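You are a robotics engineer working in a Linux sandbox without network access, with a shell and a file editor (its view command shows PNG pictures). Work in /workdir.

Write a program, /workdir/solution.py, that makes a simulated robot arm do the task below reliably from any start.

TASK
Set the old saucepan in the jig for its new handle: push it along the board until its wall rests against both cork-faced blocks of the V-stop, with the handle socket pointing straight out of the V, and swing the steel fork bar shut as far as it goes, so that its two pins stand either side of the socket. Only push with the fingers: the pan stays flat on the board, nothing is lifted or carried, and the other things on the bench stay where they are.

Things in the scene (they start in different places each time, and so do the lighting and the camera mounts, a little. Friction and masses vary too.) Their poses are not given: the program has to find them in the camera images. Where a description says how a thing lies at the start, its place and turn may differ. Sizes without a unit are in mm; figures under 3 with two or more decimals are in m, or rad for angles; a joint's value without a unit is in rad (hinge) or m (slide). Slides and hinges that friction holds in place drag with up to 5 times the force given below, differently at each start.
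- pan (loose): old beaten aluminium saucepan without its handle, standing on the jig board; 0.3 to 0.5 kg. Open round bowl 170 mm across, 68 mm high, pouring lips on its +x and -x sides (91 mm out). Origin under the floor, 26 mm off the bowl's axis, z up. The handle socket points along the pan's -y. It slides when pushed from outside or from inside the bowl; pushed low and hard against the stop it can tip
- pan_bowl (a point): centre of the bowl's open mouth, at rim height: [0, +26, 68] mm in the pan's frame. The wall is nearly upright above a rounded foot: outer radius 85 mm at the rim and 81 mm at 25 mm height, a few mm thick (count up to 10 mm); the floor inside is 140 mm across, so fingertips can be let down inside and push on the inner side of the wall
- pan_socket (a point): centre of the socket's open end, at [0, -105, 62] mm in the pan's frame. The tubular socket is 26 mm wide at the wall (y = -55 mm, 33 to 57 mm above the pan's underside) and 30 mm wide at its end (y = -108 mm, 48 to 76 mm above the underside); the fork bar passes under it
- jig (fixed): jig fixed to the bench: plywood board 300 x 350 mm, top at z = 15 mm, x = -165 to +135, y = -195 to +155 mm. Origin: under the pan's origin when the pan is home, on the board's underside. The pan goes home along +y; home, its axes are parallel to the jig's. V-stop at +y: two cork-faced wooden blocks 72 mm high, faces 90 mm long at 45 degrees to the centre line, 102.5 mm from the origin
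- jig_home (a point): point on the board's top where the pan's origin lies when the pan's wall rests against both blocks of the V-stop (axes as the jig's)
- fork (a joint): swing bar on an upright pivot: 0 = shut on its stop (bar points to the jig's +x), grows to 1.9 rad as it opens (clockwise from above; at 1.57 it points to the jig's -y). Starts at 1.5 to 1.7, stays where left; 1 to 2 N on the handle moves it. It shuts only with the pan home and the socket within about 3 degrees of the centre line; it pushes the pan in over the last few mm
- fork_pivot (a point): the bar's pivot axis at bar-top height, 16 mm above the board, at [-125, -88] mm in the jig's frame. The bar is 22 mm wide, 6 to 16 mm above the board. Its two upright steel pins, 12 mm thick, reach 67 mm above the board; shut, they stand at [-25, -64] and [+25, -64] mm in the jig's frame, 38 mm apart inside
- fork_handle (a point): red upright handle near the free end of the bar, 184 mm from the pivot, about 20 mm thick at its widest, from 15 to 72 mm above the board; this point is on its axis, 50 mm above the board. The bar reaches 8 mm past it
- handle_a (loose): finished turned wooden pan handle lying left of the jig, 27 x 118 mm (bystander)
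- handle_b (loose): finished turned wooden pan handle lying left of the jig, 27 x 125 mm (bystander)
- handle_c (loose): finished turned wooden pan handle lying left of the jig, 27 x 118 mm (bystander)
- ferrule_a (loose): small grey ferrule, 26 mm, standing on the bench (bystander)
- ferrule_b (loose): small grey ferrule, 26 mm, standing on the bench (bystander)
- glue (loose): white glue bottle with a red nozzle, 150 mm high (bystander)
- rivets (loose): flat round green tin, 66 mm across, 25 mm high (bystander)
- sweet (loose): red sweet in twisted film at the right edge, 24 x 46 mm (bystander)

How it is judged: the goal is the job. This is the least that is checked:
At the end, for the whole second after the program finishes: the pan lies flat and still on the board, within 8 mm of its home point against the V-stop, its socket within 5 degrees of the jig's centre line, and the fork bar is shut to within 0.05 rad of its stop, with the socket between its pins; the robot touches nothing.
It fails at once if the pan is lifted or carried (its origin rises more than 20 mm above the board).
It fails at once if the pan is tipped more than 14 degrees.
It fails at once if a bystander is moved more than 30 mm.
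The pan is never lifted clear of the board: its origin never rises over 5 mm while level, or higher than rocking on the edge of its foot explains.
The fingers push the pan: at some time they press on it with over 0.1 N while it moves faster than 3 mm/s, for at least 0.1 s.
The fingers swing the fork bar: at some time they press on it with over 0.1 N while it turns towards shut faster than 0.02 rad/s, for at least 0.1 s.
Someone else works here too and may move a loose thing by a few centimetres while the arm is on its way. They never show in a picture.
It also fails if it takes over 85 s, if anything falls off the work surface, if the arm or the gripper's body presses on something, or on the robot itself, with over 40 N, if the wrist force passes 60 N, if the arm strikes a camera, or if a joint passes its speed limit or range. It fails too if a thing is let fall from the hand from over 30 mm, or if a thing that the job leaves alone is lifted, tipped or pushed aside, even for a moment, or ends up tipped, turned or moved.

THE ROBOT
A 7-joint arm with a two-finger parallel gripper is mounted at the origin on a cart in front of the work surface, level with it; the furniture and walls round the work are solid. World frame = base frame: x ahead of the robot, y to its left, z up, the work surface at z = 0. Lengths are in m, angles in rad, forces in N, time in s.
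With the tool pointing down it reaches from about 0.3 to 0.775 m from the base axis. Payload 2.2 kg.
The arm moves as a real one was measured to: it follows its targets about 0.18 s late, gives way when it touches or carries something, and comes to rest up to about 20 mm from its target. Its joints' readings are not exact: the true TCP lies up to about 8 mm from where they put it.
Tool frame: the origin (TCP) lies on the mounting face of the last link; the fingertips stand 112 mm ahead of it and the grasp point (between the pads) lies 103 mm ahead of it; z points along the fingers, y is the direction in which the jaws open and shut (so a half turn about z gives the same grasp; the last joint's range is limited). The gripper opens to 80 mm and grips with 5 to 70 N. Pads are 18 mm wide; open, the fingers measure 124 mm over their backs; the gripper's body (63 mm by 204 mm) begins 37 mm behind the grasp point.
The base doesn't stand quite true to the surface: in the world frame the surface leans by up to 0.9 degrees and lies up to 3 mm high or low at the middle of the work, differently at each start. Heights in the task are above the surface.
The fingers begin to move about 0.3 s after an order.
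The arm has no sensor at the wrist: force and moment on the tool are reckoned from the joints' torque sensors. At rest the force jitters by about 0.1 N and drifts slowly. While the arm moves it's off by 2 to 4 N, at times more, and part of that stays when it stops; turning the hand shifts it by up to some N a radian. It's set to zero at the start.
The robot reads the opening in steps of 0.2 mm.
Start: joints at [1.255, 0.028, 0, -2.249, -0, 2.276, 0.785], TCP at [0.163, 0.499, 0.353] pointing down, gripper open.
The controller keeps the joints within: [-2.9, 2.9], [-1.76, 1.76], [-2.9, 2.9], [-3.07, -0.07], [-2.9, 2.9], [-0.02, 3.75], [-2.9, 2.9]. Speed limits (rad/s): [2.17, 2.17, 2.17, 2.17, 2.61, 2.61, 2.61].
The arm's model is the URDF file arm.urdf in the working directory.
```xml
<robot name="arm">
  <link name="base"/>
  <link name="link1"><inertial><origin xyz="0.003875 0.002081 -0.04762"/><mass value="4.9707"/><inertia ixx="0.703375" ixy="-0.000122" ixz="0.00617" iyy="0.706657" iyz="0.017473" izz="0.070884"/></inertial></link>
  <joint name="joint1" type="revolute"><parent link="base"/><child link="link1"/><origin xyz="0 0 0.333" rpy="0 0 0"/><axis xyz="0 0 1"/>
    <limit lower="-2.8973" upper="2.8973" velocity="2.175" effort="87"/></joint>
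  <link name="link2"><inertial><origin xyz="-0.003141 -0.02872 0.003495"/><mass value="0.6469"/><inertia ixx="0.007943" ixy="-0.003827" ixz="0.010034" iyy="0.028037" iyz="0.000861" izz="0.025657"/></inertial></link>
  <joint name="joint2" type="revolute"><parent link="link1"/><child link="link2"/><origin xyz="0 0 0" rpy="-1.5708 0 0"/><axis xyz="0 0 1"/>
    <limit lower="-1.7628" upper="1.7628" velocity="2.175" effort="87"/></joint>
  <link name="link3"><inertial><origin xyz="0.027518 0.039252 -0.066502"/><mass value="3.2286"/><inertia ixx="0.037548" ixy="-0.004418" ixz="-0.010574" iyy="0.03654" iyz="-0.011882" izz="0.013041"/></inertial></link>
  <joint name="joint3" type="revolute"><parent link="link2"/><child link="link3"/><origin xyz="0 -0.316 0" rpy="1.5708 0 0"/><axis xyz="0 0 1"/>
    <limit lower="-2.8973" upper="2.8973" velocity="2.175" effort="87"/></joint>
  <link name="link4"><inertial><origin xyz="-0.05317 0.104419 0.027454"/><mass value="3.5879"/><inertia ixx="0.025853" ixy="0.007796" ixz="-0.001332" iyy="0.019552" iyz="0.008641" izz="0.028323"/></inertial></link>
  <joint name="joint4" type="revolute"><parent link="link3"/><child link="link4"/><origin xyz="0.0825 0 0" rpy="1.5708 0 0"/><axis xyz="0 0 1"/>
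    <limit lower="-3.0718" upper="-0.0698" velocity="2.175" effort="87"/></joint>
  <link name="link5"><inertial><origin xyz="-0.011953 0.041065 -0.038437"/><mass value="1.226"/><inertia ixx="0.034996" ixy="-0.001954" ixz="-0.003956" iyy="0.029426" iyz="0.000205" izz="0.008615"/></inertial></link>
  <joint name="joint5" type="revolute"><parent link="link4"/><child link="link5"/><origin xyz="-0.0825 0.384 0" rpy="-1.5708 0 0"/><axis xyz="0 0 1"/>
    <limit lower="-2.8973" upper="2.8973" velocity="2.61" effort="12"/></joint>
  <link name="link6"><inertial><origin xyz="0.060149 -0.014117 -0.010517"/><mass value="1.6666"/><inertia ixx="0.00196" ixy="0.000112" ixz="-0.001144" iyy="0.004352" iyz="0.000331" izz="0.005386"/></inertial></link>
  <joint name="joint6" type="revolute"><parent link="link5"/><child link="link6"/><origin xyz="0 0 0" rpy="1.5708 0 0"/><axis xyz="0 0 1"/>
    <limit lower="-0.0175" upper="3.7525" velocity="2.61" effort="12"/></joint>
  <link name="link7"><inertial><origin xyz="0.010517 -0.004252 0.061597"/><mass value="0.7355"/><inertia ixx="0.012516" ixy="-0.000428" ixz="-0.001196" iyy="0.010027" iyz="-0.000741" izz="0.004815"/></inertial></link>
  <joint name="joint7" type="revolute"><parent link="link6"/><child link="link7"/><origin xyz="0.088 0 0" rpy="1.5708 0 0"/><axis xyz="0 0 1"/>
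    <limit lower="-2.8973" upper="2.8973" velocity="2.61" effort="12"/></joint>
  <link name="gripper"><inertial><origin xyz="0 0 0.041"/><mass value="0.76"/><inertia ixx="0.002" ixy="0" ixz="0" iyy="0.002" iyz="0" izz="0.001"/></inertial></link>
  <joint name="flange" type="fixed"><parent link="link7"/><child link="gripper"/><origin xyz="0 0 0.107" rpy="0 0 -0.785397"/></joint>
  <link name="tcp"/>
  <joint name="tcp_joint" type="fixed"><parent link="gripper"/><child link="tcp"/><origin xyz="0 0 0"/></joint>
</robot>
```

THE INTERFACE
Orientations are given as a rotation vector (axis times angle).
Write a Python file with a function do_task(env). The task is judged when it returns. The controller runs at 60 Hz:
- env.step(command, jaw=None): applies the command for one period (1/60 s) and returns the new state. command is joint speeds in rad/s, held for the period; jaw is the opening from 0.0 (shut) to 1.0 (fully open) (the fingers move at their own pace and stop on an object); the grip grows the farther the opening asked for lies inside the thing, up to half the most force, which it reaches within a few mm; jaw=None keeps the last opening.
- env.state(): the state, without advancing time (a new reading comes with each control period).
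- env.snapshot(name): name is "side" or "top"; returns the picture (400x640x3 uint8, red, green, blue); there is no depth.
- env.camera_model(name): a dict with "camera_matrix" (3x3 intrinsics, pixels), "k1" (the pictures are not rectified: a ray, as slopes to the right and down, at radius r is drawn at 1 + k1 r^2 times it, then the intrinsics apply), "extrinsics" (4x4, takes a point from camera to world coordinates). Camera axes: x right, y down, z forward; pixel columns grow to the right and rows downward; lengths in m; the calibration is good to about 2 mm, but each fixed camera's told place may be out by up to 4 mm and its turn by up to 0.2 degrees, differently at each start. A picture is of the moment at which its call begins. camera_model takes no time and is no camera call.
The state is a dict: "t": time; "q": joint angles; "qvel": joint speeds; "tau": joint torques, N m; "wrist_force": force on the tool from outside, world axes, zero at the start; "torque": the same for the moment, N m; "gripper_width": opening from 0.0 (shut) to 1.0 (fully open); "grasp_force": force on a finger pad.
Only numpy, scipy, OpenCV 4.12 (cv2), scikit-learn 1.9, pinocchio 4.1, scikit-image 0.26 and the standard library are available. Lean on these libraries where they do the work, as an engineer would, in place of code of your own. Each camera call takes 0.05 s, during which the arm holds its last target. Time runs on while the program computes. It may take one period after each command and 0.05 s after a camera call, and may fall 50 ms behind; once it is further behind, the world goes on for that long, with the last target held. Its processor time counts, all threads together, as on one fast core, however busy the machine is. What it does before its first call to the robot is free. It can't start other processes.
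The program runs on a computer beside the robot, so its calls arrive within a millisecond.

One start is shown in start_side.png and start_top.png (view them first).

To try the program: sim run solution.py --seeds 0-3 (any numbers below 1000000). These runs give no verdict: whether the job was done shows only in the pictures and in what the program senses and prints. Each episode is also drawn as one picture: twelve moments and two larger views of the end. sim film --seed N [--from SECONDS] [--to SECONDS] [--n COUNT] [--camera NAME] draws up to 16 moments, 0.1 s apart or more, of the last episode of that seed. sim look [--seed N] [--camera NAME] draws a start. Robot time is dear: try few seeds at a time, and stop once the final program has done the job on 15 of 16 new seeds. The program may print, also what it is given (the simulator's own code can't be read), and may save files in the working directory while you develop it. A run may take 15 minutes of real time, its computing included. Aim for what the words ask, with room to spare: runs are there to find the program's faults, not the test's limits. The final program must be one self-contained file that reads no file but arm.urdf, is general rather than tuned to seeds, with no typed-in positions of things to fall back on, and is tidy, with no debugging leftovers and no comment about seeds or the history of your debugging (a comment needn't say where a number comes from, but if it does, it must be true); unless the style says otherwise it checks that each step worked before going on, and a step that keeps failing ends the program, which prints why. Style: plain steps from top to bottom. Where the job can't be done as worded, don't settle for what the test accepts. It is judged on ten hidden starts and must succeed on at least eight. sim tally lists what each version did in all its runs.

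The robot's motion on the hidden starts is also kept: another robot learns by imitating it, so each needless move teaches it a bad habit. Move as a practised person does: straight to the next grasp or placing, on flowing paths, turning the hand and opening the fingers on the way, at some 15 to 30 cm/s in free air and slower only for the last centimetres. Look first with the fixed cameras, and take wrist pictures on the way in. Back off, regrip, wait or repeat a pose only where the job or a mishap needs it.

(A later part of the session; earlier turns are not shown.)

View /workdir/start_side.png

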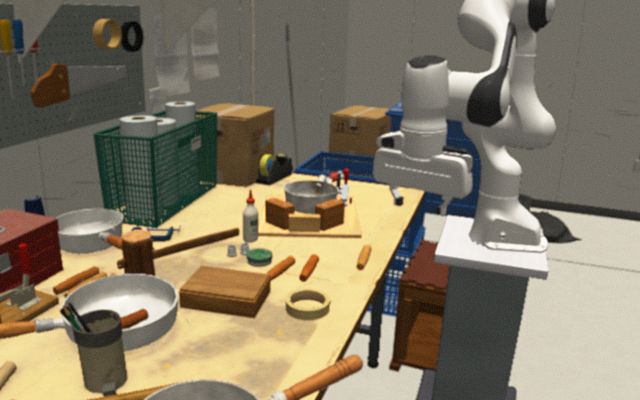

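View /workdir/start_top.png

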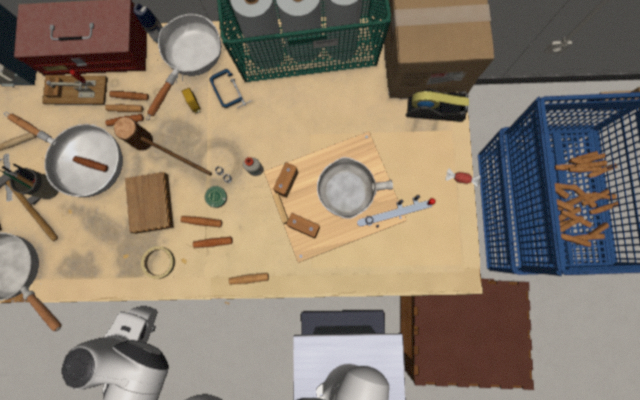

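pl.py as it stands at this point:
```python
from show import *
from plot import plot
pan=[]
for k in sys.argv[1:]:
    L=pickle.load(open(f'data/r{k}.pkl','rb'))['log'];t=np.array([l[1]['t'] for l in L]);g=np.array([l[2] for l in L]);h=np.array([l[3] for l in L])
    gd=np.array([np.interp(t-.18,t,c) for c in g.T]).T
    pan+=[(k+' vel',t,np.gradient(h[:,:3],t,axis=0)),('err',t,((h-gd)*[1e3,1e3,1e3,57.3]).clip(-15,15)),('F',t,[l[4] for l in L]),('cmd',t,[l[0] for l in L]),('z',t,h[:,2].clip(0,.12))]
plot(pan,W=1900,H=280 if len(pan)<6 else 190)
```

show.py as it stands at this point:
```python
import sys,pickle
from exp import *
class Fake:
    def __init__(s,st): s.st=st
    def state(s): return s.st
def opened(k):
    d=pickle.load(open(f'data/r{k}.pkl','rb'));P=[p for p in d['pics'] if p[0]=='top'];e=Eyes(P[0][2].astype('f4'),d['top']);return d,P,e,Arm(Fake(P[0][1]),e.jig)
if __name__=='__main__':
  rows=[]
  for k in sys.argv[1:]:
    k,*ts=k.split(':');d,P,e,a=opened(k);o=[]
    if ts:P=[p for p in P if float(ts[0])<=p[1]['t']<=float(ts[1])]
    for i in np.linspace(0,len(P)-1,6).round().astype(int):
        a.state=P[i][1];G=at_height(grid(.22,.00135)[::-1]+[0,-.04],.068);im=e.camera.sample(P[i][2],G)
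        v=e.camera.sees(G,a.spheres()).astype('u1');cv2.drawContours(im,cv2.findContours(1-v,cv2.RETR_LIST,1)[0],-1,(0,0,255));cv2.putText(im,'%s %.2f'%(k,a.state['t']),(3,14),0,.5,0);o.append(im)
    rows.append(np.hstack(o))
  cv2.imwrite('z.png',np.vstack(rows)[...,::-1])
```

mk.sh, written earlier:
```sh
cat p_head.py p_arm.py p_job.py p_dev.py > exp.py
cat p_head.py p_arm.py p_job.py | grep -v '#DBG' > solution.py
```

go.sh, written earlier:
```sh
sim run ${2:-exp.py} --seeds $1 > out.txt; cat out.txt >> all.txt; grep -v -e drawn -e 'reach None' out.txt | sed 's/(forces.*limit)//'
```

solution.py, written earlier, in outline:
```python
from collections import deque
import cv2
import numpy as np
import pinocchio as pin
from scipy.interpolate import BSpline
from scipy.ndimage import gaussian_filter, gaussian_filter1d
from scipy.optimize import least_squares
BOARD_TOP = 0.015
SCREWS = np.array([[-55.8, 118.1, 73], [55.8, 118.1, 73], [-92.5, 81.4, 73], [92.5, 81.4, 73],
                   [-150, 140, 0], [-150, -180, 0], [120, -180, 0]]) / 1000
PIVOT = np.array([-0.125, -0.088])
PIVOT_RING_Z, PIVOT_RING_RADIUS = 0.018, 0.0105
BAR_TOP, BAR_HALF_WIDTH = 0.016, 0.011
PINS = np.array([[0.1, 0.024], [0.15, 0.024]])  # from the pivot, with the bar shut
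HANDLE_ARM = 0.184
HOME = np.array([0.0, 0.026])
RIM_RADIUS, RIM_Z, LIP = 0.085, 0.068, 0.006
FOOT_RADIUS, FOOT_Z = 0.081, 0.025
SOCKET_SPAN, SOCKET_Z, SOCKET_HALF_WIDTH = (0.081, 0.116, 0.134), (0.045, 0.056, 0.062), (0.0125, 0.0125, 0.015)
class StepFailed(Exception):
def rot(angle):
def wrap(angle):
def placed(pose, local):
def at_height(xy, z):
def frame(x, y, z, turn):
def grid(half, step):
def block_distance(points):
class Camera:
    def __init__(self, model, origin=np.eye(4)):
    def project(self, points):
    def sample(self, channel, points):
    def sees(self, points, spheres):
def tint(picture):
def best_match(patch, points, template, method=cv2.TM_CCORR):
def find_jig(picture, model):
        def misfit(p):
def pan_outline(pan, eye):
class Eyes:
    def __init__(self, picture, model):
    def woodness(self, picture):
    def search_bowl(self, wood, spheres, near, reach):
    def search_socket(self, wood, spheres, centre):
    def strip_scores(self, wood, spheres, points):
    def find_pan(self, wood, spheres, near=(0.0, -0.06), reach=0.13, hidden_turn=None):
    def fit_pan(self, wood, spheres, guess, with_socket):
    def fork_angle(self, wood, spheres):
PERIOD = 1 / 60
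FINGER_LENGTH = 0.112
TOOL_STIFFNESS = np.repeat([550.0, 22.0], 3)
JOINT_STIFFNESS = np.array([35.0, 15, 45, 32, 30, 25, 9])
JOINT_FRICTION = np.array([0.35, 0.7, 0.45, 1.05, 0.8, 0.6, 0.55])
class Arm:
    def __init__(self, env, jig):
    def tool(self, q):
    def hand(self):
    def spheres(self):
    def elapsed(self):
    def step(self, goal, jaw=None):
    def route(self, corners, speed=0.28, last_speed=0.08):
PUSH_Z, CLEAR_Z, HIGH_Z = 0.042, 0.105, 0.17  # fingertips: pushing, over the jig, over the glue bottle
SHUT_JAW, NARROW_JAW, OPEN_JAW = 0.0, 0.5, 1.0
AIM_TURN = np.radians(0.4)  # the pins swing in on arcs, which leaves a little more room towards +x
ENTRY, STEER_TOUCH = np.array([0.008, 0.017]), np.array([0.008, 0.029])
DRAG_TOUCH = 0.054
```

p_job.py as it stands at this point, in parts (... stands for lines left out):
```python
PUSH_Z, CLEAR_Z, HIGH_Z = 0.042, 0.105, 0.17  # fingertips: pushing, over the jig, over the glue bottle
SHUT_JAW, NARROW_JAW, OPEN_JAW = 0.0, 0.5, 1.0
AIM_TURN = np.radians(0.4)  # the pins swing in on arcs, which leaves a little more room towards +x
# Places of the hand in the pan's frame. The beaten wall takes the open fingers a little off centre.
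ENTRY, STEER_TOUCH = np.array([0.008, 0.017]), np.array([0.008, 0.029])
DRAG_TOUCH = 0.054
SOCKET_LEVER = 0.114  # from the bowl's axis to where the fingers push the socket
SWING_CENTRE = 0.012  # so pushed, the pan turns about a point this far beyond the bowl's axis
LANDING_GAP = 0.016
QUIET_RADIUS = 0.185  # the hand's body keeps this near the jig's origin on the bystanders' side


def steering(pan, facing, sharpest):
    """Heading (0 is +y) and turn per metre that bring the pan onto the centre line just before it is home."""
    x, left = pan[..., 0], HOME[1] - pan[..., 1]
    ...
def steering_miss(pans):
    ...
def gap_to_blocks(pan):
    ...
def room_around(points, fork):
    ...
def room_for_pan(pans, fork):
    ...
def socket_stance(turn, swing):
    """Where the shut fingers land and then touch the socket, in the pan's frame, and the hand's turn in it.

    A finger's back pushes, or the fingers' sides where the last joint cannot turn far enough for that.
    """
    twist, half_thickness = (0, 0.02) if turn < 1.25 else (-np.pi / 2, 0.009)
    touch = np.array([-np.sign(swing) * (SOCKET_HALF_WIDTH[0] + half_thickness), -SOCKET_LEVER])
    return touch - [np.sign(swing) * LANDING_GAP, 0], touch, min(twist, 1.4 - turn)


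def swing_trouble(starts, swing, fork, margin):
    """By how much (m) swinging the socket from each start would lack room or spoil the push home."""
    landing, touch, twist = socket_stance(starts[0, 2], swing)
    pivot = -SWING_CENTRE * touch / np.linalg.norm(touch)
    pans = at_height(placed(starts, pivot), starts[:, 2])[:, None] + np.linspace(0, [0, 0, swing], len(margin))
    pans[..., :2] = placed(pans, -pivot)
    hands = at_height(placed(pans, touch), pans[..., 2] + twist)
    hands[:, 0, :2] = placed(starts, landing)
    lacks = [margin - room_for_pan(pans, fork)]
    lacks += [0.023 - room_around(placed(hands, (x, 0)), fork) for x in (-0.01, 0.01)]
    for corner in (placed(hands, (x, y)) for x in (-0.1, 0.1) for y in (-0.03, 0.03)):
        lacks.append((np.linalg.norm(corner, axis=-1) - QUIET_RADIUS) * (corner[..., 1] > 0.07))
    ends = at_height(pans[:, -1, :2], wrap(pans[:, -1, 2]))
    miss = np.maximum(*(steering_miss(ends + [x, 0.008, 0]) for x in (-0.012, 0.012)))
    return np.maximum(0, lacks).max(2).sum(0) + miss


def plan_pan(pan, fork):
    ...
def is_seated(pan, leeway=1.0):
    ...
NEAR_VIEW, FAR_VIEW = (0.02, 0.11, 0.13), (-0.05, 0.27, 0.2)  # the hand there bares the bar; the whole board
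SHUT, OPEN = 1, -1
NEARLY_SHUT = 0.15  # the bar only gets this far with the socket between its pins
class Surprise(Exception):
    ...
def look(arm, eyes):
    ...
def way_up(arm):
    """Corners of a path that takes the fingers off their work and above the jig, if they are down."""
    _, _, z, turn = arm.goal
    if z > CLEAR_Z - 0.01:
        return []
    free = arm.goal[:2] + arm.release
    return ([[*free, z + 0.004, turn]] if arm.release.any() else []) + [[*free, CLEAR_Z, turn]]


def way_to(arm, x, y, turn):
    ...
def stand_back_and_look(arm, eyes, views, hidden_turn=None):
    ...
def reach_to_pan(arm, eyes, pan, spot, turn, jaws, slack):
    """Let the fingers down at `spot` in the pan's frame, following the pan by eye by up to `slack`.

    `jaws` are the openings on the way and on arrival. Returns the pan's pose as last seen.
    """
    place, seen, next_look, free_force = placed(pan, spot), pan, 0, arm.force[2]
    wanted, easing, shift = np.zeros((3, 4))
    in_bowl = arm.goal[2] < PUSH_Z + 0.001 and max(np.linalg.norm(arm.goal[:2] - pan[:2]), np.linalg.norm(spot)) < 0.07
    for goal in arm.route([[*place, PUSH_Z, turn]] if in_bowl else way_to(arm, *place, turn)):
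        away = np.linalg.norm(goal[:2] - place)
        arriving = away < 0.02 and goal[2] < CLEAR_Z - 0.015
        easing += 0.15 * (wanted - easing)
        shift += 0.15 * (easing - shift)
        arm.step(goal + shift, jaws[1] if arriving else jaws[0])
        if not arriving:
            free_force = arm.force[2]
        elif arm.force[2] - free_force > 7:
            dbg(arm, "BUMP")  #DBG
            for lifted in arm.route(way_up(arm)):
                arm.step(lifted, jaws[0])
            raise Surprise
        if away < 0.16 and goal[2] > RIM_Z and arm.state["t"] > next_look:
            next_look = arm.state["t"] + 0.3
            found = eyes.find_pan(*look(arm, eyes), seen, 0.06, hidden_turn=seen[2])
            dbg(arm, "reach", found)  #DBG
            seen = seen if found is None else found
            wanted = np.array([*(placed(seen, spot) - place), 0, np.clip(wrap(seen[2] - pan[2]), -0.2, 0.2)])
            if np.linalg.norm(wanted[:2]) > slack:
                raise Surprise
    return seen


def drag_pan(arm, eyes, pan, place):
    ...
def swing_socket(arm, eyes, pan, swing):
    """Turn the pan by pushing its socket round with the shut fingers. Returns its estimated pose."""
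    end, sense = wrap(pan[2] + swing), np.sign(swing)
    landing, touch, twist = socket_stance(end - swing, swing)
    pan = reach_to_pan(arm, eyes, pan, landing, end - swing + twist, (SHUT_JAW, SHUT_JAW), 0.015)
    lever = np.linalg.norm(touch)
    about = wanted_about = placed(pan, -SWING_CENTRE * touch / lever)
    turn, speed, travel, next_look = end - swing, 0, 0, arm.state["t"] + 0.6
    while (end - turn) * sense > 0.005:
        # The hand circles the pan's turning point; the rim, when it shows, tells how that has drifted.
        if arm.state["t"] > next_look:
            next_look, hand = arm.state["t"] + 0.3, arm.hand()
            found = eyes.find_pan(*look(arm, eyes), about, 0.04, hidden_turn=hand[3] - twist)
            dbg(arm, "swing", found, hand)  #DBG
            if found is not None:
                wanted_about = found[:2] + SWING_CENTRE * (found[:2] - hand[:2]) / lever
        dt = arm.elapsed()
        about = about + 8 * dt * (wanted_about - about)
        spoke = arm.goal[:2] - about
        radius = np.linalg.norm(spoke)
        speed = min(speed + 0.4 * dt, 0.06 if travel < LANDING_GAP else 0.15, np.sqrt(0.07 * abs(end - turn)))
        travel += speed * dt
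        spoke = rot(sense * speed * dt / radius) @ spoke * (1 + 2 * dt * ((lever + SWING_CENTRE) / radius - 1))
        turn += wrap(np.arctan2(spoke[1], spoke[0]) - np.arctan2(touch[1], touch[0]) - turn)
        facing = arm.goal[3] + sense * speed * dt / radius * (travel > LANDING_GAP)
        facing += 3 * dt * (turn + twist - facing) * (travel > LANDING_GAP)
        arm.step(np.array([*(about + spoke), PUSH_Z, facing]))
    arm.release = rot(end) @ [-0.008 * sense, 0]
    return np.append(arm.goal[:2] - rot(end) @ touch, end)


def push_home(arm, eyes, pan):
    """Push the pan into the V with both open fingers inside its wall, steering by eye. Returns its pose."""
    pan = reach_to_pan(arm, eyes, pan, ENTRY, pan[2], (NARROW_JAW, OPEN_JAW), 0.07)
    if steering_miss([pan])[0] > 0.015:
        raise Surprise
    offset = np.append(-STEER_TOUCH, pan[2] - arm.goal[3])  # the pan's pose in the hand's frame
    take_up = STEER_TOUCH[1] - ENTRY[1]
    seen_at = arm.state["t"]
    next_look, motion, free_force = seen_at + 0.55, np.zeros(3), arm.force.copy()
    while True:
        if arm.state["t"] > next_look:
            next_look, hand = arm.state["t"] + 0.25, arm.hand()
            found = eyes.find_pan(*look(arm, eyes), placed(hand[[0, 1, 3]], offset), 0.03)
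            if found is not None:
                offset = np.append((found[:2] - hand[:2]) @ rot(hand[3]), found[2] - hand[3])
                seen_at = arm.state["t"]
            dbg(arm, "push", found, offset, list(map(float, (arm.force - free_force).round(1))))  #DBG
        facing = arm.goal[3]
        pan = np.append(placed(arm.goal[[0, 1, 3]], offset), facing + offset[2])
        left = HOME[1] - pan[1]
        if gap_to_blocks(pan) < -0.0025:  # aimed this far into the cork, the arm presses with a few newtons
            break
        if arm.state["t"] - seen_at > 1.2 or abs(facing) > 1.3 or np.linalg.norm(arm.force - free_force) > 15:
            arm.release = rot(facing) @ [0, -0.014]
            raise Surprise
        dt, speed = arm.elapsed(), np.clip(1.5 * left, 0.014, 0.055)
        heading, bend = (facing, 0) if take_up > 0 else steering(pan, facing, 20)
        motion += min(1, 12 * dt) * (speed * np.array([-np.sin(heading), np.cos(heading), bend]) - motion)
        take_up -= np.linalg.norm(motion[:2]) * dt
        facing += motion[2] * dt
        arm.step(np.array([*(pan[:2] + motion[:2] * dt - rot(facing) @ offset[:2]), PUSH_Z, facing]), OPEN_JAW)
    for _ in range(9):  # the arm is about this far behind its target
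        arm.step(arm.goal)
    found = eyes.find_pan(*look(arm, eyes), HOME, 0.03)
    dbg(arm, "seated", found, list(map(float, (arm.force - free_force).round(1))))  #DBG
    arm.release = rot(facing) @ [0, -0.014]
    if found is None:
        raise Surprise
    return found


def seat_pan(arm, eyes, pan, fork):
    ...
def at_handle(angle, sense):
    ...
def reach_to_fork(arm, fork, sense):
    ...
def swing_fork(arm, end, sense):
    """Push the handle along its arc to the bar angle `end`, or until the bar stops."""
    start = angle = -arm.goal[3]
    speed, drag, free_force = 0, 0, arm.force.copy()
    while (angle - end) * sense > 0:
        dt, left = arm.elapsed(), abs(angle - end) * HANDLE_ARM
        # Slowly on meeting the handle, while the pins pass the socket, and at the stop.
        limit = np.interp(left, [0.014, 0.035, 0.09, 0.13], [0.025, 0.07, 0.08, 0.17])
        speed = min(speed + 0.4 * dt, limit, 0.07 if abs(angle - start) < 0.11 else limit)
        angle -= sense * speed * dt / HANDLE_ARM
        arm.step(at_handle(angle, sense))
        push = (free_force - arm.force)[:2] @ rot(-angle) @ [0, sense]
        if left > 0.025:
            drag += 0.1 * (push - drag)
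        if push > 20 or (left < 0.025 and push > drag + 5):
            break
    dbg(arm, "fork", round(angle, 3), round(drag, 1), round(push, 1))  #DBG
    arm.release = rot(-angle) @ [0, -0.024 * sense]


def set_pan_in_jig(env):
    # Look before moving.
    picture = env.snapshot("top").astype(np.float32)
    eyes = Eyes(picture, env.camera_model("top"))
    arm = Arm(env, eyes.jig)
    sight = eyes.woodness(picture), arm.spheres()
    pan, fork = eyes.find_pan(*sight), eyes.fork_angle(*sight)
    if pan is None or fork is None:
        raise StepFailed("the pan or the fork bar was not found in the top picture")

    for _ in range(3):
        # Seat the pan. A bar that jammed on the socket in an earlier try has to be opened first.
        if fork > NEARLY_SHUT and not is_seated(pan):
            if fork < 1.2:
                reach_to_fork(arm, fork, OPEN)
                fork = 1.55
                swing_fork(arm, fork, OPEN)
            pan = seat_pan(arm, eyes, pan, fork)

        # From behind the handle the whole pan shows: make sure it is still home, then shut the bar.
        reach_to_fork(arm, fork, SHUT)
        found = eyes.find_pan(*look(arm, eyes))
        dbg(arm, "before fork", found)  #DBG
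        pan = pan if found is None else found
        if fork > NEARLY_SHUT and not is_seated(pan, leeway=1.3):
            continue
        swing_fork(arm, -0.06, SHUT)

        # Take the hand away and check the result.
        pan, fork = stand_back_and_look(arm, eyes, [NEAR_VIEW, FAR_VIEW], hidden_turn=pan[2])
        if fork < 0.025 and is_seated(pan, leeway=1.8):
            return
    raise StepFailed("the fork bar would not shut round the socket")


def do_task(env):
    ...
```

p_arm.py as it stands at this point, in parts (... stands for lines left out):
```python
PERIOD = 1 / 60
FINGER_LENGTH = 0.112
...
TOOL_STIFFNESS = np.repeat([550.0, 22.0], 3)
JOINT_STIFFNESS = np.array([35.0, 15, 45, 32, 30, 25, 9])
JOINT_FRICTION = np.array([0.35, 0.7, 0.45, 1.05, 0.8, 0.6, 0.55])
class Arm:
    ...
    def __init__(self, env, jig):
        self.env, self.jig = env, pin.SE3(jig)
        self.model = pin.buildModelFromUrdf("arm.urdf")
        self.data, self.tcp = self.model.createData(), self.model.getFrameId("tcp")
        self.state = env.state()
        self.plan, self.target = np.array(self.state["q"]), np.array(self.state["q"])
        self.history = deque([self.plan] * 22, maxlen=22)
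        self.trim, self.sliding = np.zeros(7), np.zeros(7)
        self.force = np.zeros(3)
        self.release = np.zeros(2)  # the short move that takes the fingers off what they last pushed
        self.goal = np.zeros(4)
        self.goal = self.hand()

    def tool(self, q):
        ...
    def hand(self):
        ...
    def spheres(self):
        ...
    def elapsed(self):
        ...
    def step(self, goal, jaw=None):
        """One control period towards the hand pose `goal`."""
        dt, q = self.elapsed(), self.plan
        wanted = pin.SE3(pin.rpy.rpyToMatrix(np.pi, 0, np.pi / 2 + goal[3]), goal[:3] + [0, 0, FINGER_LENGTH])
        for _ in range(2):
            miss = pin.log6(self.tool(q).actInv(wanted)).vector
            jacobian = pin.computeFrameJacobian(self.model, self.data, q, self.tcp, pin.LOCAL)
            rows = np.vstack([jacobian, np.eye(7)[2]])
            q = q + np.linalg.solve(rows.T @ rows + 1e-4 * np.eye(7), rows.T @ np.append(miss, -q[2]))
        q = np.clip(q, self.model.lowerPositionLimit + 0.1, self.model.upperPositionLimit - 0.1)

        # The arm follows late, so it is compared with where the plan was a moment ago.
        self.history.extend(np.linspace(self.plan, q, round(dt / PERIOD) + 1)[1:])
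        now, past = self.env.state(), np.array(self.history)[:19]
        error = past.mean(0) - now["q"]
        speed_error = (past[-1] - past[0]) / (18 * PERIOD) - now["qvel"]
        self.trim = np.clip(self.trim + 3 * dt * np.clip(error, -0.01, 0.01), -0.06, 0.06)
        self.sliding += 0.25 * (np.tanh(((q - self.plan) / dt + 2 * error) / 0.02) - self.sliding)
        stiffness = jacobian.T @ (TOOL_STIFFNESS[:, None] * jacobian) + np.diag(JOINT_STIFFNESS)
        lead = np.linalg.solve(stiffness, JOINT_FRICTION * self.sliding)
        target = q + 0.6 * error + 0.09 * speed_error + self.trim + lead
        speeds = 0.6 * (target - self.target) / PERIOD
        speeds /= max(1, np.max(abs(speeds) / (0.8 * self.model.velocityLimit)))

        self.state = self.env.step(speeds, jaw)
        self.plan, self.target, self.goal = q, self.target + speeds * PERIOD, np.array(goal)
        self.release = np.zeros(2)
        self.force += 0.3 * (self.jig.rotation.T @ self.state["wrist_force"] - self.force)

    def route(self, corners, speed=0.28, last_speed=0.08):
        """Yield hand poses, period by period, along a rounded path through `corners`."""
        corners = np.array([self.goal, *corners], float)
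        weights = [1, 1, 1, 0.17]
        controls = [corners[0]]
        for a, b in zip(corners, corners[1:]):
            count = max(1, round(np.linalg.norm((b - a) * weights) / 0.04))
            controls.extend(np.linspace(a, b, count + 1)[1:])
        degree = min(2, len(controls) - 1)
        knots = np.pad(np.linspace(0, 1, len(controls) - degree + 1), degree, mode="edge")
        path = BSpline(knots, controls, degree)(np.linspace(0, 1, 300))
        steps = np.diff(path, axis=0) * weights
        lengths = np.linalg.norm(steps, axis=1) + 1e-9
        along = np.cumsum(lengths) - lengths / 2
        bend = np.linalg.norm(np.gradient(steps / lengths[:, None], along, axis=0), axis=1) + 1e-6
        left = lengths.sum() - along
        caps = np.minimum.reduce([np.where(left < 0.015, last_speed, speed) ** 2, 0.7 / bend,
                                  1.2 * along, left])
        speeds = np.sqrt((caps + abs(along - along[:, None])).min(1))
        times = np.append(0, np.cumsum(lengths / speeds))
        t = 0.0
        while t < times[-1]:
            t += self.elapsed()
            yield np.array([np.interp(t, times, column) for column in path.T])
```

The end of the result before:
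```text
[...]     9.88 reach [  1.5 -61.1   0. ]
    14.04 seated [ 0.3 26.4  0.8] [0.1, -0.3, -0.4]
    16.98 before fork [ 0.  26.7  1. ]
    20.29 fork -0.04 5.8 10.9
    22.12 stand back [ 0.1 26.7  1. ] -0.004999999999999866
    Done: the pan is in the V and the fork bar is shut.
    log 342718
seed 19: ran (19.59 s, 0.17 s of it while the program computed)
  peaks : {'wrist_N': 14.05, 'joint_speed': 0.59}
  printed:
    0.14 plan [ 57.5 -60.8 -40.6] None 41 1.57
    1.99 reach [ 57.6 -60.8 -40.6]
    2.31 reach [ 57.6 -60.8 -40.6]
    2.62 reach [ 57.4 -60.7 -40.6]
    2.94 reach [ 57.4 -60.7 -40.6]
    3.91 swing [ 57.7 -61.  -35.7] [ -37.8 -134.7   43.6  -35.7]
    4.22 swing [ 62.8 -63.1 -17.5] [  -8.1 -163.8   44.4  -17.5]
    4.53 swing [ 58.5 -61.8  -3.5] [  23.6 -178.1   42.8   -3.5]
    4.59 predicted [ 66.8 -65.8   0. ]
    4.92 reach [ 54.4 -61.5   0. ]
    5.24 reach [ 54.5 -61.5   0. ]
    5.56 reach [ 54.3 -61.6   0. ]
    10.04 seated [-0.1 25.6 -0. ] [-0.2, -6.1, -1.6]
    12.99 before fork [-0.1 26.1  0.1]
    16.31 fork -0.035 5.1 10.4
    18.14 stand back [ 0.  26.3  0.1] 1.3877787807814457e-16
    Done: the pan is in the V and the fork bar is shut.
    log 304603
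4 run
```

```bash
cd /workdir; python - <<'E'
def rep(s,a,b):
    assert a in s,a
    return s.replace(a,b)
s=open('p_job.py').read()
s=rep(s,"SWING_CENTRE = 0.012  # so pushed, the pan turns about a point this far beyond the bowl's axis\n","")
s=rep(s,'''    """Where the shut fingers land and then touch the socket, in the pan's frame, and the hand's turn in it.

    A finger's back pushes, or the fingers' sides where the last joint cannot turn far enough for that.
    """
    twist, half_thickness = (0, 0.02) if turn < 1.25 else (-np.pi / 2, 0.009)''','''    """In the pan's frame: where the shut fingers land, where they touch the socket, and the hand's turn;
    then how far beyond the bowl's axis lies the point that the pan turns about.

    A finger's back pushes, or the fingers' sides where the last joint cannot turn far enough for that.
    """
    twist, half_thickness, beyond = (0, 0.02, 0.004) if turn < 1.25 else (-np.pi / 2, 0.009, 0.016)''')
s=rep(s,"min(twist, 1.4 - turn)","min(twist, 1.4 - turn), beyond")
s=s.replace("landing, touch, twist = ","landing, touch, twist, beyond = ").replace("SWING_CENTRE","beyond")
s=rep(s,"swing_fork(arm, -0.06, SHUT)","swing_fork(arm, -0.07, SHUT)");s=rep(s,"fork < 0.025 and","fork < 0.018 and")
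s=rep(s,'dbg(arm, "seated", found,','dbg(arm, "seated", found, arm.goal - arm.hand(),')
open('p_job.py','w').write(s)
E
sh mk.sh
cat > f_moved.py <<'E'
# the pan is reported 35 mm off until the hand is close: as if it had been moved late
_f=Eyes.find_pan;_i=Arm.__init__;A=[]
def _ii(s,*a): _i(s,*a);A.append(s)
def _ff(s,*a,**k):
    p=_f(s,*a,**k)
    return p+[.028,.022,.15] if p is not None and A[0].state['t']<2.45 else p
Eyes.find_pan=_ff;Arm.__init__=_ii
E
cat > f_jam.py <<'E'
AIM_TURN=np.radians(-8);_sf=swing_fork
def swing_fork(*a):
    global AIM_TURN
    AIM_TURN=np.radians(.4);_sf(*a)
E
cat exp.py f_moved.py > e1.py; cat exp.py f_jam.py > e2.py; sh go.sh 17,33,18 e1.py | grep -v -e ' push \[' -e swing;  sh go.sh 3 e2.py | grep -v -e ' push \['
```

```text
seed 17: ran (16.34 s, 0.12 s of it while the program computed)
  peaks : {'wrist_N': 12.35, 'joint_speed': 0.44}
  printed:
    0.17 plan [ 13.8 -37.9  20.7] None 0 1.65
    2.16 reach [ 13.7 -37.9  21. ]
    2.48 reach [-14.2 -59.9  12.4]
    2.79 reach [-14.2 -60.   12.5]
    3.11 reach [-14.6 -59.8  12.4]
    6.69 seated [ 1.7 24.4  0.1] [-1.8  5.3 -1.5  0.2] [-1.0, -6.3, 6.3]
    9.76 before fork [-0.2 25.5  0.5]
    13.06 fork -0.03 2.3 7.5
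    14.89 stand back [-0.4 25.5  0.5] 1.3877787807814457e-16
    Done: the pan is in the V and the fork bar is shut.
    log 329745
seed 33: ran (21.5 s, 0.23 s of it while the program computed)
  peaks : {'wrist_N': 12.36, 'joint_speed': 0.66}
  printed:
    0.18 plan [ 34.7 -19.4 101.8] [0.015, -0.04] -102 1.54
    2.17 reach [ 34.7 -19.5 101.8]
    2.48 reach [  6.7 -41.4  93.2]
    2.48 SURPRISE [  6.6 -41.4  93.2]
    2.48 plan [  6.6 -41.4  93.2] None -93 1.54
    2.60 reach [  6.8 -41.4  93.2]
    2.92 reach [  6.8 -41.5  93.2]
    3.23 reach [  6.8 -41.5  93.2]
    3.53 reach [  7.  -41.4  93.2]
    6.20 predicted [ -5.5 -61.1   0. ]
    6.52 reach [ -5.9 -60.   -0. ]
    6.83 reach [ -6.1 -60.1  -0. ]
    7.15 reach [ -6.3 -60.1  -0. ]
    8.10 reach [ -6.6 -59.6  -2.1]
    11.83 seated [ 0.5 26.4  0.4] [-0.4  3.4 -0.2 -0. ] [0.2, -5.0, 1.1]
    14.92 before fork [ 0.3 26.5  0.6]
    18.22 fork -0.045 4.7 9.9
    20.05 stand back [ 0.3 26.4  0.6] -0.004999999999999866
    Done: the pan is in the V and the fork bar is shut.
    log 351676
seed 18: ran (20.97 s, 0.24 s of it while the program computed)
  peaks : {'wrist_N': 11.85, 'joint_speed': 0.67}
  printed:
    0.18 plan [ 64.  -27.7 -76.2] [0.06, -0.055] 76 1.6
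    2.27 reach [ 64.  -27.6 -76.2]
    2.58 reach [ 36.1 -49.7 -84.8]
    2.58 SURPRISE [ 36.2 -49.6 -84.7]
    2.58 plan [ 36.2 -49.6 -84.7] None 85 1.6
    2.69 reach [ 35.9 -49.5 -84.7]
    3.01 reach [ 35.8 -49.6 -84.7]
    3.33 reach [ 35.7 -49.6 -84.7]
    3.64 reach [ 35.9 -49.8 -84.7]
    3.96 reach [ 36.  -49.6 -84.7]
    6.31 predicted [ 45.6 -57.2   0. ]
    6.64 reach [ 45.7 -53.6   0. ]
    6.96 reach [ 45.9 -53.6   0. ]
    7.28 reach [ 45.5 -53.6   0. ]
    11.44 seated [ 0.  26.   0.6] [-0.1  3.2 -0.3  0. ] [0.5, -5.2, -0.9]
    14.44 before fork [-0.2 26.1  0.7]
    17.69 fork -0.03 5.2 10.3
    19.52 stand back [ 0.  26.2  0.7] -0.004999999999999866
    Done: the pan is in the V and the fork bar is shut.
    log 289011
3 run
seed 3: ran (35.88 s, 0.25 s of it while the program computed)
  peaks : {'wrist_N': 43.14, 'joint_speed': 0.41}
  printed:
    0.17 plan [-11.5 -57.2  -2.8] None 0 1.66
    2.12 reach [-11.7 -57.1  -2.8]
    2.42 reach [-11.5 -57.6  -2.8]
    2.73 reach [-11.3 -57.1  -3. ]
    3.03 reach [-11.4 -57.   -2.9]
    6.63 seated [ 0.4 25.2 -8.2] [-0.7  4.5 -0.7  0.1] [1.6, -5.2, 2.0]
    9.65 before fork [ 0.  25.6 -8.2]
    11.85 fork 0.268 13.8 20.5
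    13.85 stand back [ 0.2 25.8 -8. ] 0.49000000000000055
    18.65 fork 1.552 4.4 4.8
    18.65 plan [ 0.2 25.8 -8. ] [0.0, -0.025] 0 1.55
    20.00 reach [ 0.3 25.7 -8. ]
    20.32 reach [ 0.2 25.7 -8. ]
    20.63 reach [-0.2 27.7 -8. ]
    26.10 seated [-0.1 26.7  0.5] [-0.1  2.8  0.1 -0. ] [-0.3, -2.3, 0.2]
    29.10 before fork [-0.  26.5  0.4]
    32.55 fork -0.064 2.7 7.7
    34.37 stand back [-0.2 26.4  0.4] 1.3877787807814457e-16
    Done: the pan is in the V and the fork bar is shut.
    log 316177
1 run
```

```bash
cd /workdir; grep -A24 'seed 17: ran' all.txt | grep -e push -e seated; python pl.py 329745 316177; cp z.png z2.png; sim film --seed 17 --from 5.8 --to 7.4 --n 6 --camera side; python show.py 329745:5.5:10
```

View /workdir/z2.png

```text
    4.08 push [-15.3 -52.   10. ] [-11.7 -23.5  -1.4] [0.2, -2.8, -2.3]
    4.34 push [-12.1 -38.4   6.2] [-11.5 -24.6  -1.4] [-0.2, -2.7, -2.1]
    4.61 push [ -7.9 -26.2   3.8] [-12.3 -26.2  -0.7] [-0.9, -2.4, -2.0]
    4.88 push [ -3.2 -13.    1.6] [-12.1 -27.1  -0.8] [-1.4, -2.7, -2.1]
    5.14 push [-0.4 -0.5  0.6] [-12.3 -27.3  -0.7] [-0.9, -1.7, -1.4]
    5.41 push [0.8 8.4 0.6] [-12.5 -27.5  -0.5] [-1.4, -1.9, -1.0]
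    5.67 push [ 1.8 14.3  0.4] [-12.4 -27.5  -0.6] [-1.6, -2.5, -0.4]
    5.94 push [ 2.2 17.6  0.3] [-12.2 -28.1  -0.6] [-1.0, -2.2, 1.3]
    6.21 push [ 2.5 21.2  0.2] [-12.1 -27.9  -0.7] [-0.8, -2.4, 3.6]
    6.47 push [ 2.2 23.5  0.3] [-12.3 -28.1  -0.6] [-1.0, -4.3, 5.9]
    6.69 seated [ 1.7 24.4  0.1] [-1.8  5.3 -1.5  0.2] [-1.0, -6.3, 6.3]
picture: /workdir/pics/part_3_17.png
```

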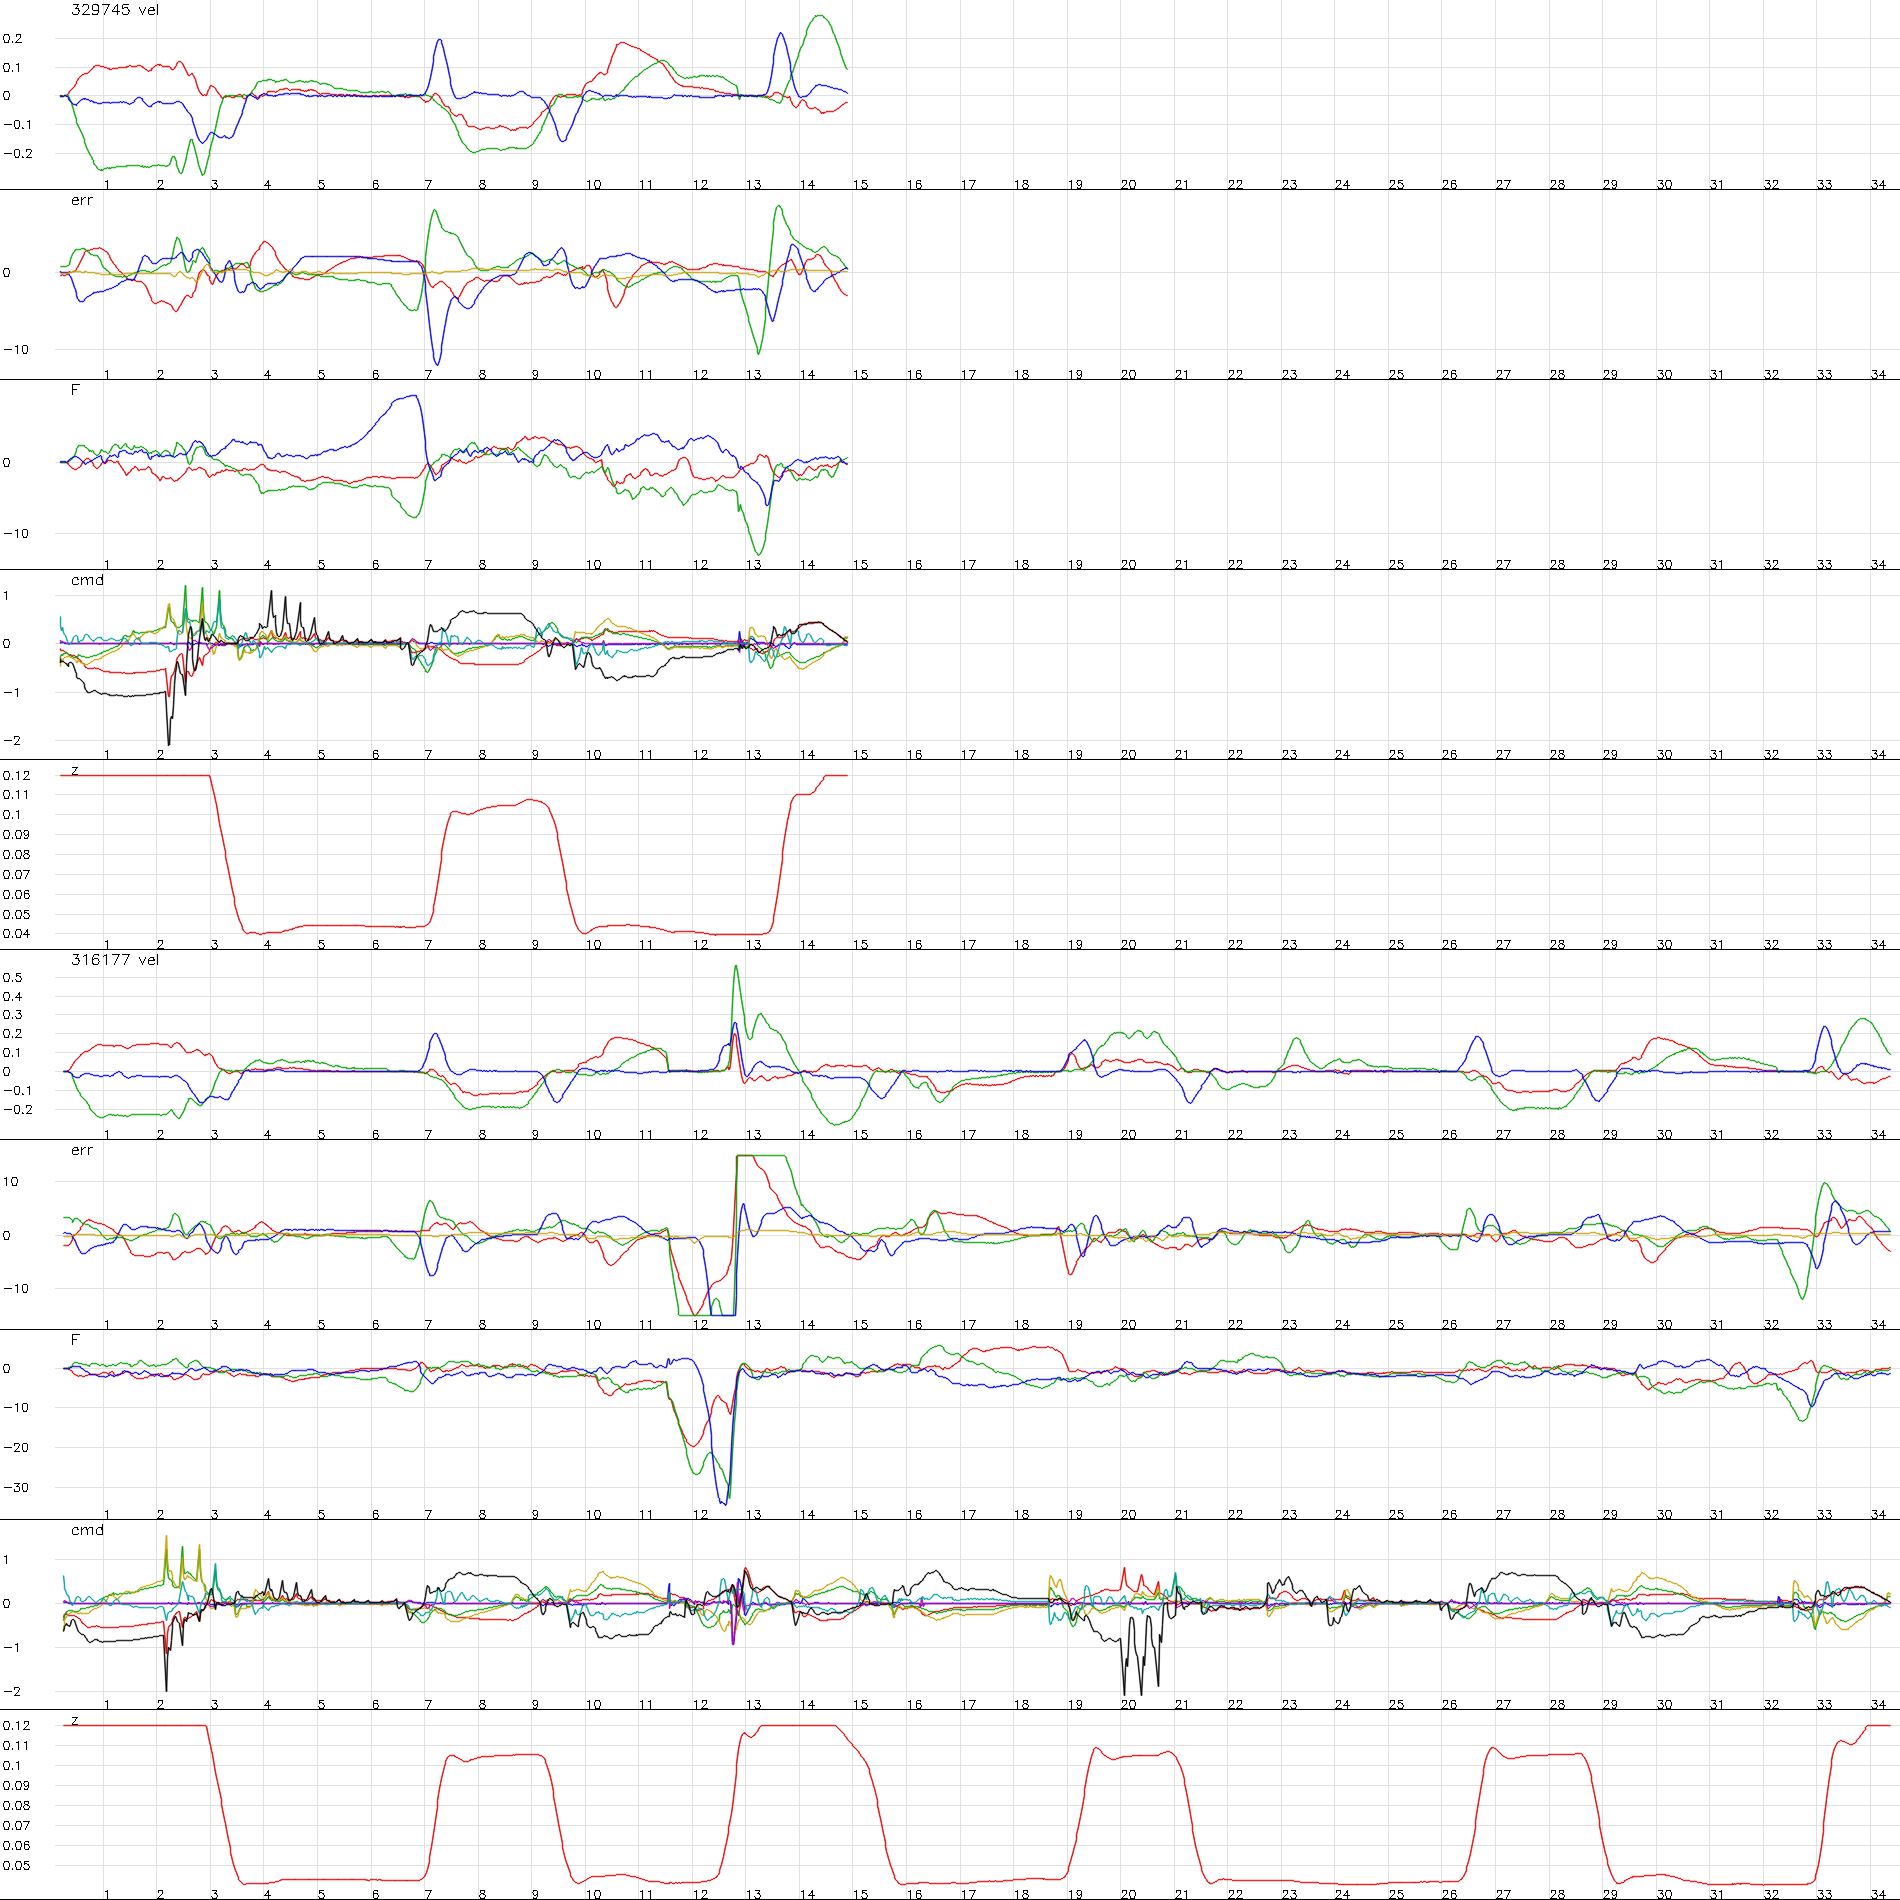

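```bash
cd /workdir; python - <<'E'
def rep(s,a,b):
    assert a in s,a
    return s.replace(a,b)
def sub(s,a,b,new):
    i=s.index(a);return s[:i]+new+s[s.index(b,i):]
s=open('p_arm.py').read()
s=rep(s,"        self.trim, self.sliding = np.zeros(7), np.zeros(7)\n","        self.trims, self.trim_from = deque([np.zeros(7)], maxlen=25), 0.0\n        self.sliding = np.zeros(7)\n")
s=rep(s,"        self.trim = np.clip(self.trim + 3 * dt * np.clip(error, -0.01, 0.01), -0.06, 0.06)\n",'''        trim_rate = 3 * np.clip(error, -0.01, 0.01) * (now["t"] >= self.trim_from)
        self.trims.append(np.clip(self.trims[-1] + trim_rate * dt, -0.06, 0.06))
''')
s=rep(s,"self.trim + lead","self.trims[-1] + lead")
s=rep(s,"    def route(",'''    def stop_pressing(self, back):
        """Drop the effort built up against a stop; the next path sets off `back` from where the hand really is."""
        self.trims.append(self.trims[0])
        self.trim_from = self.state["t"] + 0.5
        self.release = self.hand()[:2] - self.goal[:2] + back

    def route(''')
open('p_arm.py','w').write(s)
s=open('p_job.py').read()
s=rep(s,"arm.release = rot(facing) @ [0, -0.014]","arm.stop_pressing(rot(facing) @ [0, -0.014])")
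s=rep(s,"[*free, z + 0.004, turn]","[*free, z, turn]")
s=rep(s,'''        arm.step(np.array([*(pan[:2] + motion[:2] * dt - rot(facing) @ offset[:2]), PUSH_Z, facing]), OPEN_JAW)
    for _ in range(9):  # the arm is about this far behind its target
        arm.step(arm.goal)
''','''        if arm.force[2] - free_force[2] > 1:  # do not bear down on the rim
            height = np.clip(arm.hand()[2], PUSH_Z, PUSH_Z + 0.004)
        arm.step(np.array([*(pan[:2] + motion[:2] * dt - rot(facing) @ offset[:2]), height, facing]), OPEN_JAW)
    # The arm is still catching up; the jaws, slower to answer, draw in off the wall just after it has.
    for tick in range(10):
        arm.step(arm.goal, NARROW_JAW if tick > 4 else OPEN_JAW)
''')
s=rep(s,"    take_up = STEER_TOUCH[1] - ENTRY[1]\n","    take_up, height = STEER_TOUCH[1] - ENTRY[1], PUSH_Z  # go straight on until both fingers touch\n")
s=rep(s,"arm.goal[2] < PUSH_Z + 0.001 and","arm.goal[2] < PUSH_Z + 0.005 and")
s=sub(s,"        limit = np.interp(left","\n\ndef set_pan",'''        limit = np.interp(left, [0.017, 0.037, 0.11, 0.14], [0.025, 0.07, 0.075, 0.17])
        speed = min(speed + 0.4 * dt, limit, 0.07 if gone < 0.02 else limit)
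        angle -= sense * speed * dt / HANDLE_ARM
        arm.step(at_handle(angle, sense))
        # A quick rise over the hinge's own drag is the stop, or a jam if it comes early.
        push = (free_force - arm.force)[:2] @ rot(-angle) @ [0, sense]
        if left > 0.027:
            drag += (0.3 if gone < 0.07 else 0.03) * (push - drag)
        if push > 20 or (gone > 0.07 and push > drag + (6 if left > 0.027 else 4.5)):
            break
    dbg(arm, "fork", round(angle, 3), round(drag, 1), round(push, 1))  #DBG
    arm.stop_pressing(rot(-angle) @ [0, -0.016 * sense])
''')
s=rep(s,"dt, left = arm.elapsed(), abs(angle - end) * HANDLE_ARM","dt, gone, left = arm.elapsed(), abs(angle - start) * HANDLE_ARM, abs(angle - end) * HANDLE_ARM")
open('p_job.py','w').write(s)
E
sh mk.sh
cat > t8.py <<'E'
import glob,pickle,numpy as np
from solution import rot
for f in glob.glob('data/r*.pkl'):
    L=pickle.load(open(f,'rb'))['log'];S=[l for l in L if abs(l[2][2]-.042)<1e-6 and abs(np.hypot(l[2][0]+.125,l[2][1]+.088)-.18498)<1e-4]
    if len(S)<100 or '316177' in f: continue
    d=0;m=0
    for l in S:
        a=-l[2][3];p=(S[0][4]-l[4])[:2]@rot(-a)@[0,1];g=(-S[0][2][3]-a)*.184
        if a<.077:break
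        d+=(.3 if g<.07 else .03)*(p-d);m=max(m,(p-d)*(g>.07))
    print(round(m,1),round(p-d,1),end=' | ')
E
python t8.py; cat exp.py f_jam.py > e2.py; sh go.sh 3 e2.py | grep -v -e ' push \[' -e reach; sh go.sh 17,43,24 | grep -v -e reach
```

```text
0 0.0 | 0 0.0 | 0.9 -0.5 | 0 -0.3 | 1.5 -0.2 | 1.4 0.3 | 1.0 0.7 | 1.2 -1.4 | 0 0.0 | 0 0.0 | 1.2 -1.6 | seed 3: ran (37.03 s, 0.26 s of it while the program computed)
  peaks : {'wrist_N': 18.51, 'joint_speed': 0.41}
  printed:
    0.17 plan [-11.5 -57.2  -2.8] None 0 1.66
    6.65 seated [ 0.5 25.2 -8.2] [-0.7  4.5  0.   0.1] [1.5, -5.3, 2.2]
    9.78 before fork [ 0.3 25.8 -8.2]
    11.93 fork 0.349 4.9 11.0
    14.27 stand back [ 0.2 25.9 -8.2] 0.49000000000000055
    19.28 fork 1.551 5.8 5.3
    19.28 plan [ 0.2 25.9 -8.2] [0.0, -0.025] 0 1.55
    26.77 seated [-0.2 26.8  0.6] [0.  2.5 0.1 0. ] [0.9, -2.8, -1.0]
    29.87 before fork [-0.1 26.4  0.6]
    33.53 fork -0.062 3.8 8.6
    35.50 stand back [-0.3 26.5  0.6] 1.3877787807814457e-16
    Done: the pan is in the V and the fork bar is shut.
    log 316177
1 run
seed 17: ran (16.82 s, 0.12 s of it while the program computed)
  peaks : {'wrist_N': 10.88, 'joint_speed': 0.41}
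  printed:
    0.17 plan [-14.2 -59.9  12.1] None 0 1.65
    4.09 push [-15.3 -51.7  10. ] [-11.6 -23.7  -1.9] [0.4, -2.8, -2.1]
    4.36 push [-12.5 -37.7   6.6] [-11.9 -24.5  -1.6] [-0.2, -2.5, -1.9]
    4.62 push [ -7.9 -25.7   4. ] [-12.3 -26.1  -0.9] [-1.0, -2.2, -1.9]
    4.89 push [ -2.9 -13.    1.7] [-12.1 -27.   -1.1] [-1.5, -2.5, -1.6]
    5.16 push [-0.1 -0.3  0.5] [-12.1 -27.2  -1. ] [-1.0, -1.5, -1.0]
    5.42 push [1.  8.3 0.5] [-12.5 -27.6  -0.8] [-1.4, -1.8, -0.6]
    5.69 push [ 2.2 14.1  0.3] [-12.1 -27.7  -1. ] [-1.7, -2.3, 0.0]
    5.96 push [ 2.3 17.7  0.4] [-12.2 -27.9  -1. ] [-1.0, -2.2, 2.0]
    6.22 push [ 2.5 21.4  0.5] [-12.3 -27.8  -0.9] [-1.1, -2.1, 3.6]
    6.49 push [ 2.1 24.   0.4] [-12.2 -28.   -0.9] [-0.3, -3.8, 3.6]
    6.72 seated [ 0.3 25.7  0.2] [-0.6  4.1  0.   0.1] [-0.9, -5.2, 3.5]
    9.91 before fork [-0.  25.5  0.1]
    13.41 fork -0.025 2.7 7.5
    15.38 stand back [-0.1 25.5  0.1] -0.004999999999999866
    Done: the pan is in the V and the fork bar is shut.
    log 329745
seed 43: ran (16.62 s, 0.13 s of it while the program computed)
  peaks : {'wrist_N': 11.3, 'joint_speed': 0.39}
  printed:
    0.18 plan [  2.2 -65.5   0.5] None 0 1.59
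    4.03 push [  5.1 -59.8   3.7] [ -7.9 -27.3   2.6] [-0.2, -2.5, -1.4]
    4.30 push [  4.4 -45.3   3. ] [ -8.1 -28.    2.5] [-0.1, -2.0, -1.7]
    4.57 push [  2.6 -31.    1.7] [ -8.2 -28.9   2.4] [0.5, -1.6, -2.4]
    4.83 push [  1.2 -16.1   0.9] [ -8.1 -29.1   2.5] [0.4, -2.2, -1.8]
    5.10 push [ 0.1 -1.9  0.7] [ -8.4 -29.2   2.6] [0.6, -1.9, -2.3]
    5.37 push [-0.2  7.9  0.5] [ -8.5 -29.4   2.7] [0.3, -1.6, -2.2]
    5.63 push [ 0.  14.   0.4] [ -8.7 -29.5   2.6] [-0.3, -1.8, -1.2]
    5.90 push [ 0.4 18.3  0.4] [ -8.5 -29.5   2.6] [-0.5, -1.8, -1.3]
    6.17 push [ 0.4 22.2  0.4] [ -8.5 -29.4   2.6] [-0.4, -2.0, -1.6]
    6.43 push [ 0.1 25.9  0.4] [ -8.5 -29.7   2.6] [-0.1, -2.3, -1.2]
    6.67 seated [-0.  26.2  0.5] [-0.1  3.1 -0.   0. ] [0.0, -4.3, -1.2]
    9.78 before fork [-0.1 26.3  0.4]
    13.18 fork -0.02 2.5 7.3
    15.17 stand back [-0.  26.1  0.4] -0.004999999999999866
    Done: the pan is in the V and the fork bar is shut.
    log 334362
seed 24: ran (16.22 s, 0.12 s of it while the program computed)
  peaks : {'wrist_N': 9.93, 'joint_speed': 0.55}
  printed:
    0.17 plan [ -2.  -36.2  27. ] None 0 1.65
    4.22 push [ -2.5 -23.7  25.5] [ -6.5 -19.8   1.1] [-1.3, -3.0, -0.7]
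    4.48 push [-2.6 -9.5 14.3] [ -8.6 -21.3   3.1] [-1.7, -2.1, -0.5]
    4.75 push [-1.9  1.3  5.6] [ -9.5 -23.4   5.3] [-1.4, -1.2, -1.0]
    5.02 push [-2.2  8.3  2.1] [-10.4 -23.9   5.6] [-1.0, -1.4, 0.7]
    5.28 push [-1.4 14.   0.7] [-10.3 -24.2   5.4] [-0.6, -0.6, 0.7]
    5.55 push [-0.9 17.9  0.4] [-10.5 -24.3   5.5] [-0.5, -1.1, 1.0]
    5.82 push [ 0.  21.4  0.3] [-10.3 -24.5   5.4] [-0.6, -1.6, 1.4]
    6.08 push [ 0.7 25.2  0.3] [-10.4 -24.4   5.4] [-1.4, -2.6, 1.9]
    6.32 seated [ 0.5 25.4  0.4] [-0.8  3.8  0.   0.1] [-2.1, -4.9, 2.4]
    9.43 before fork [ 0.5 25.3  0.4]
    12.78 fork -0.004 7.1 11.7
    14.77 stand back [ 0.4 25.2  0.4] -0.014999999999999875
    Done: the pan is in the V and the fork bar is shut.
    log 323732
3 run
```

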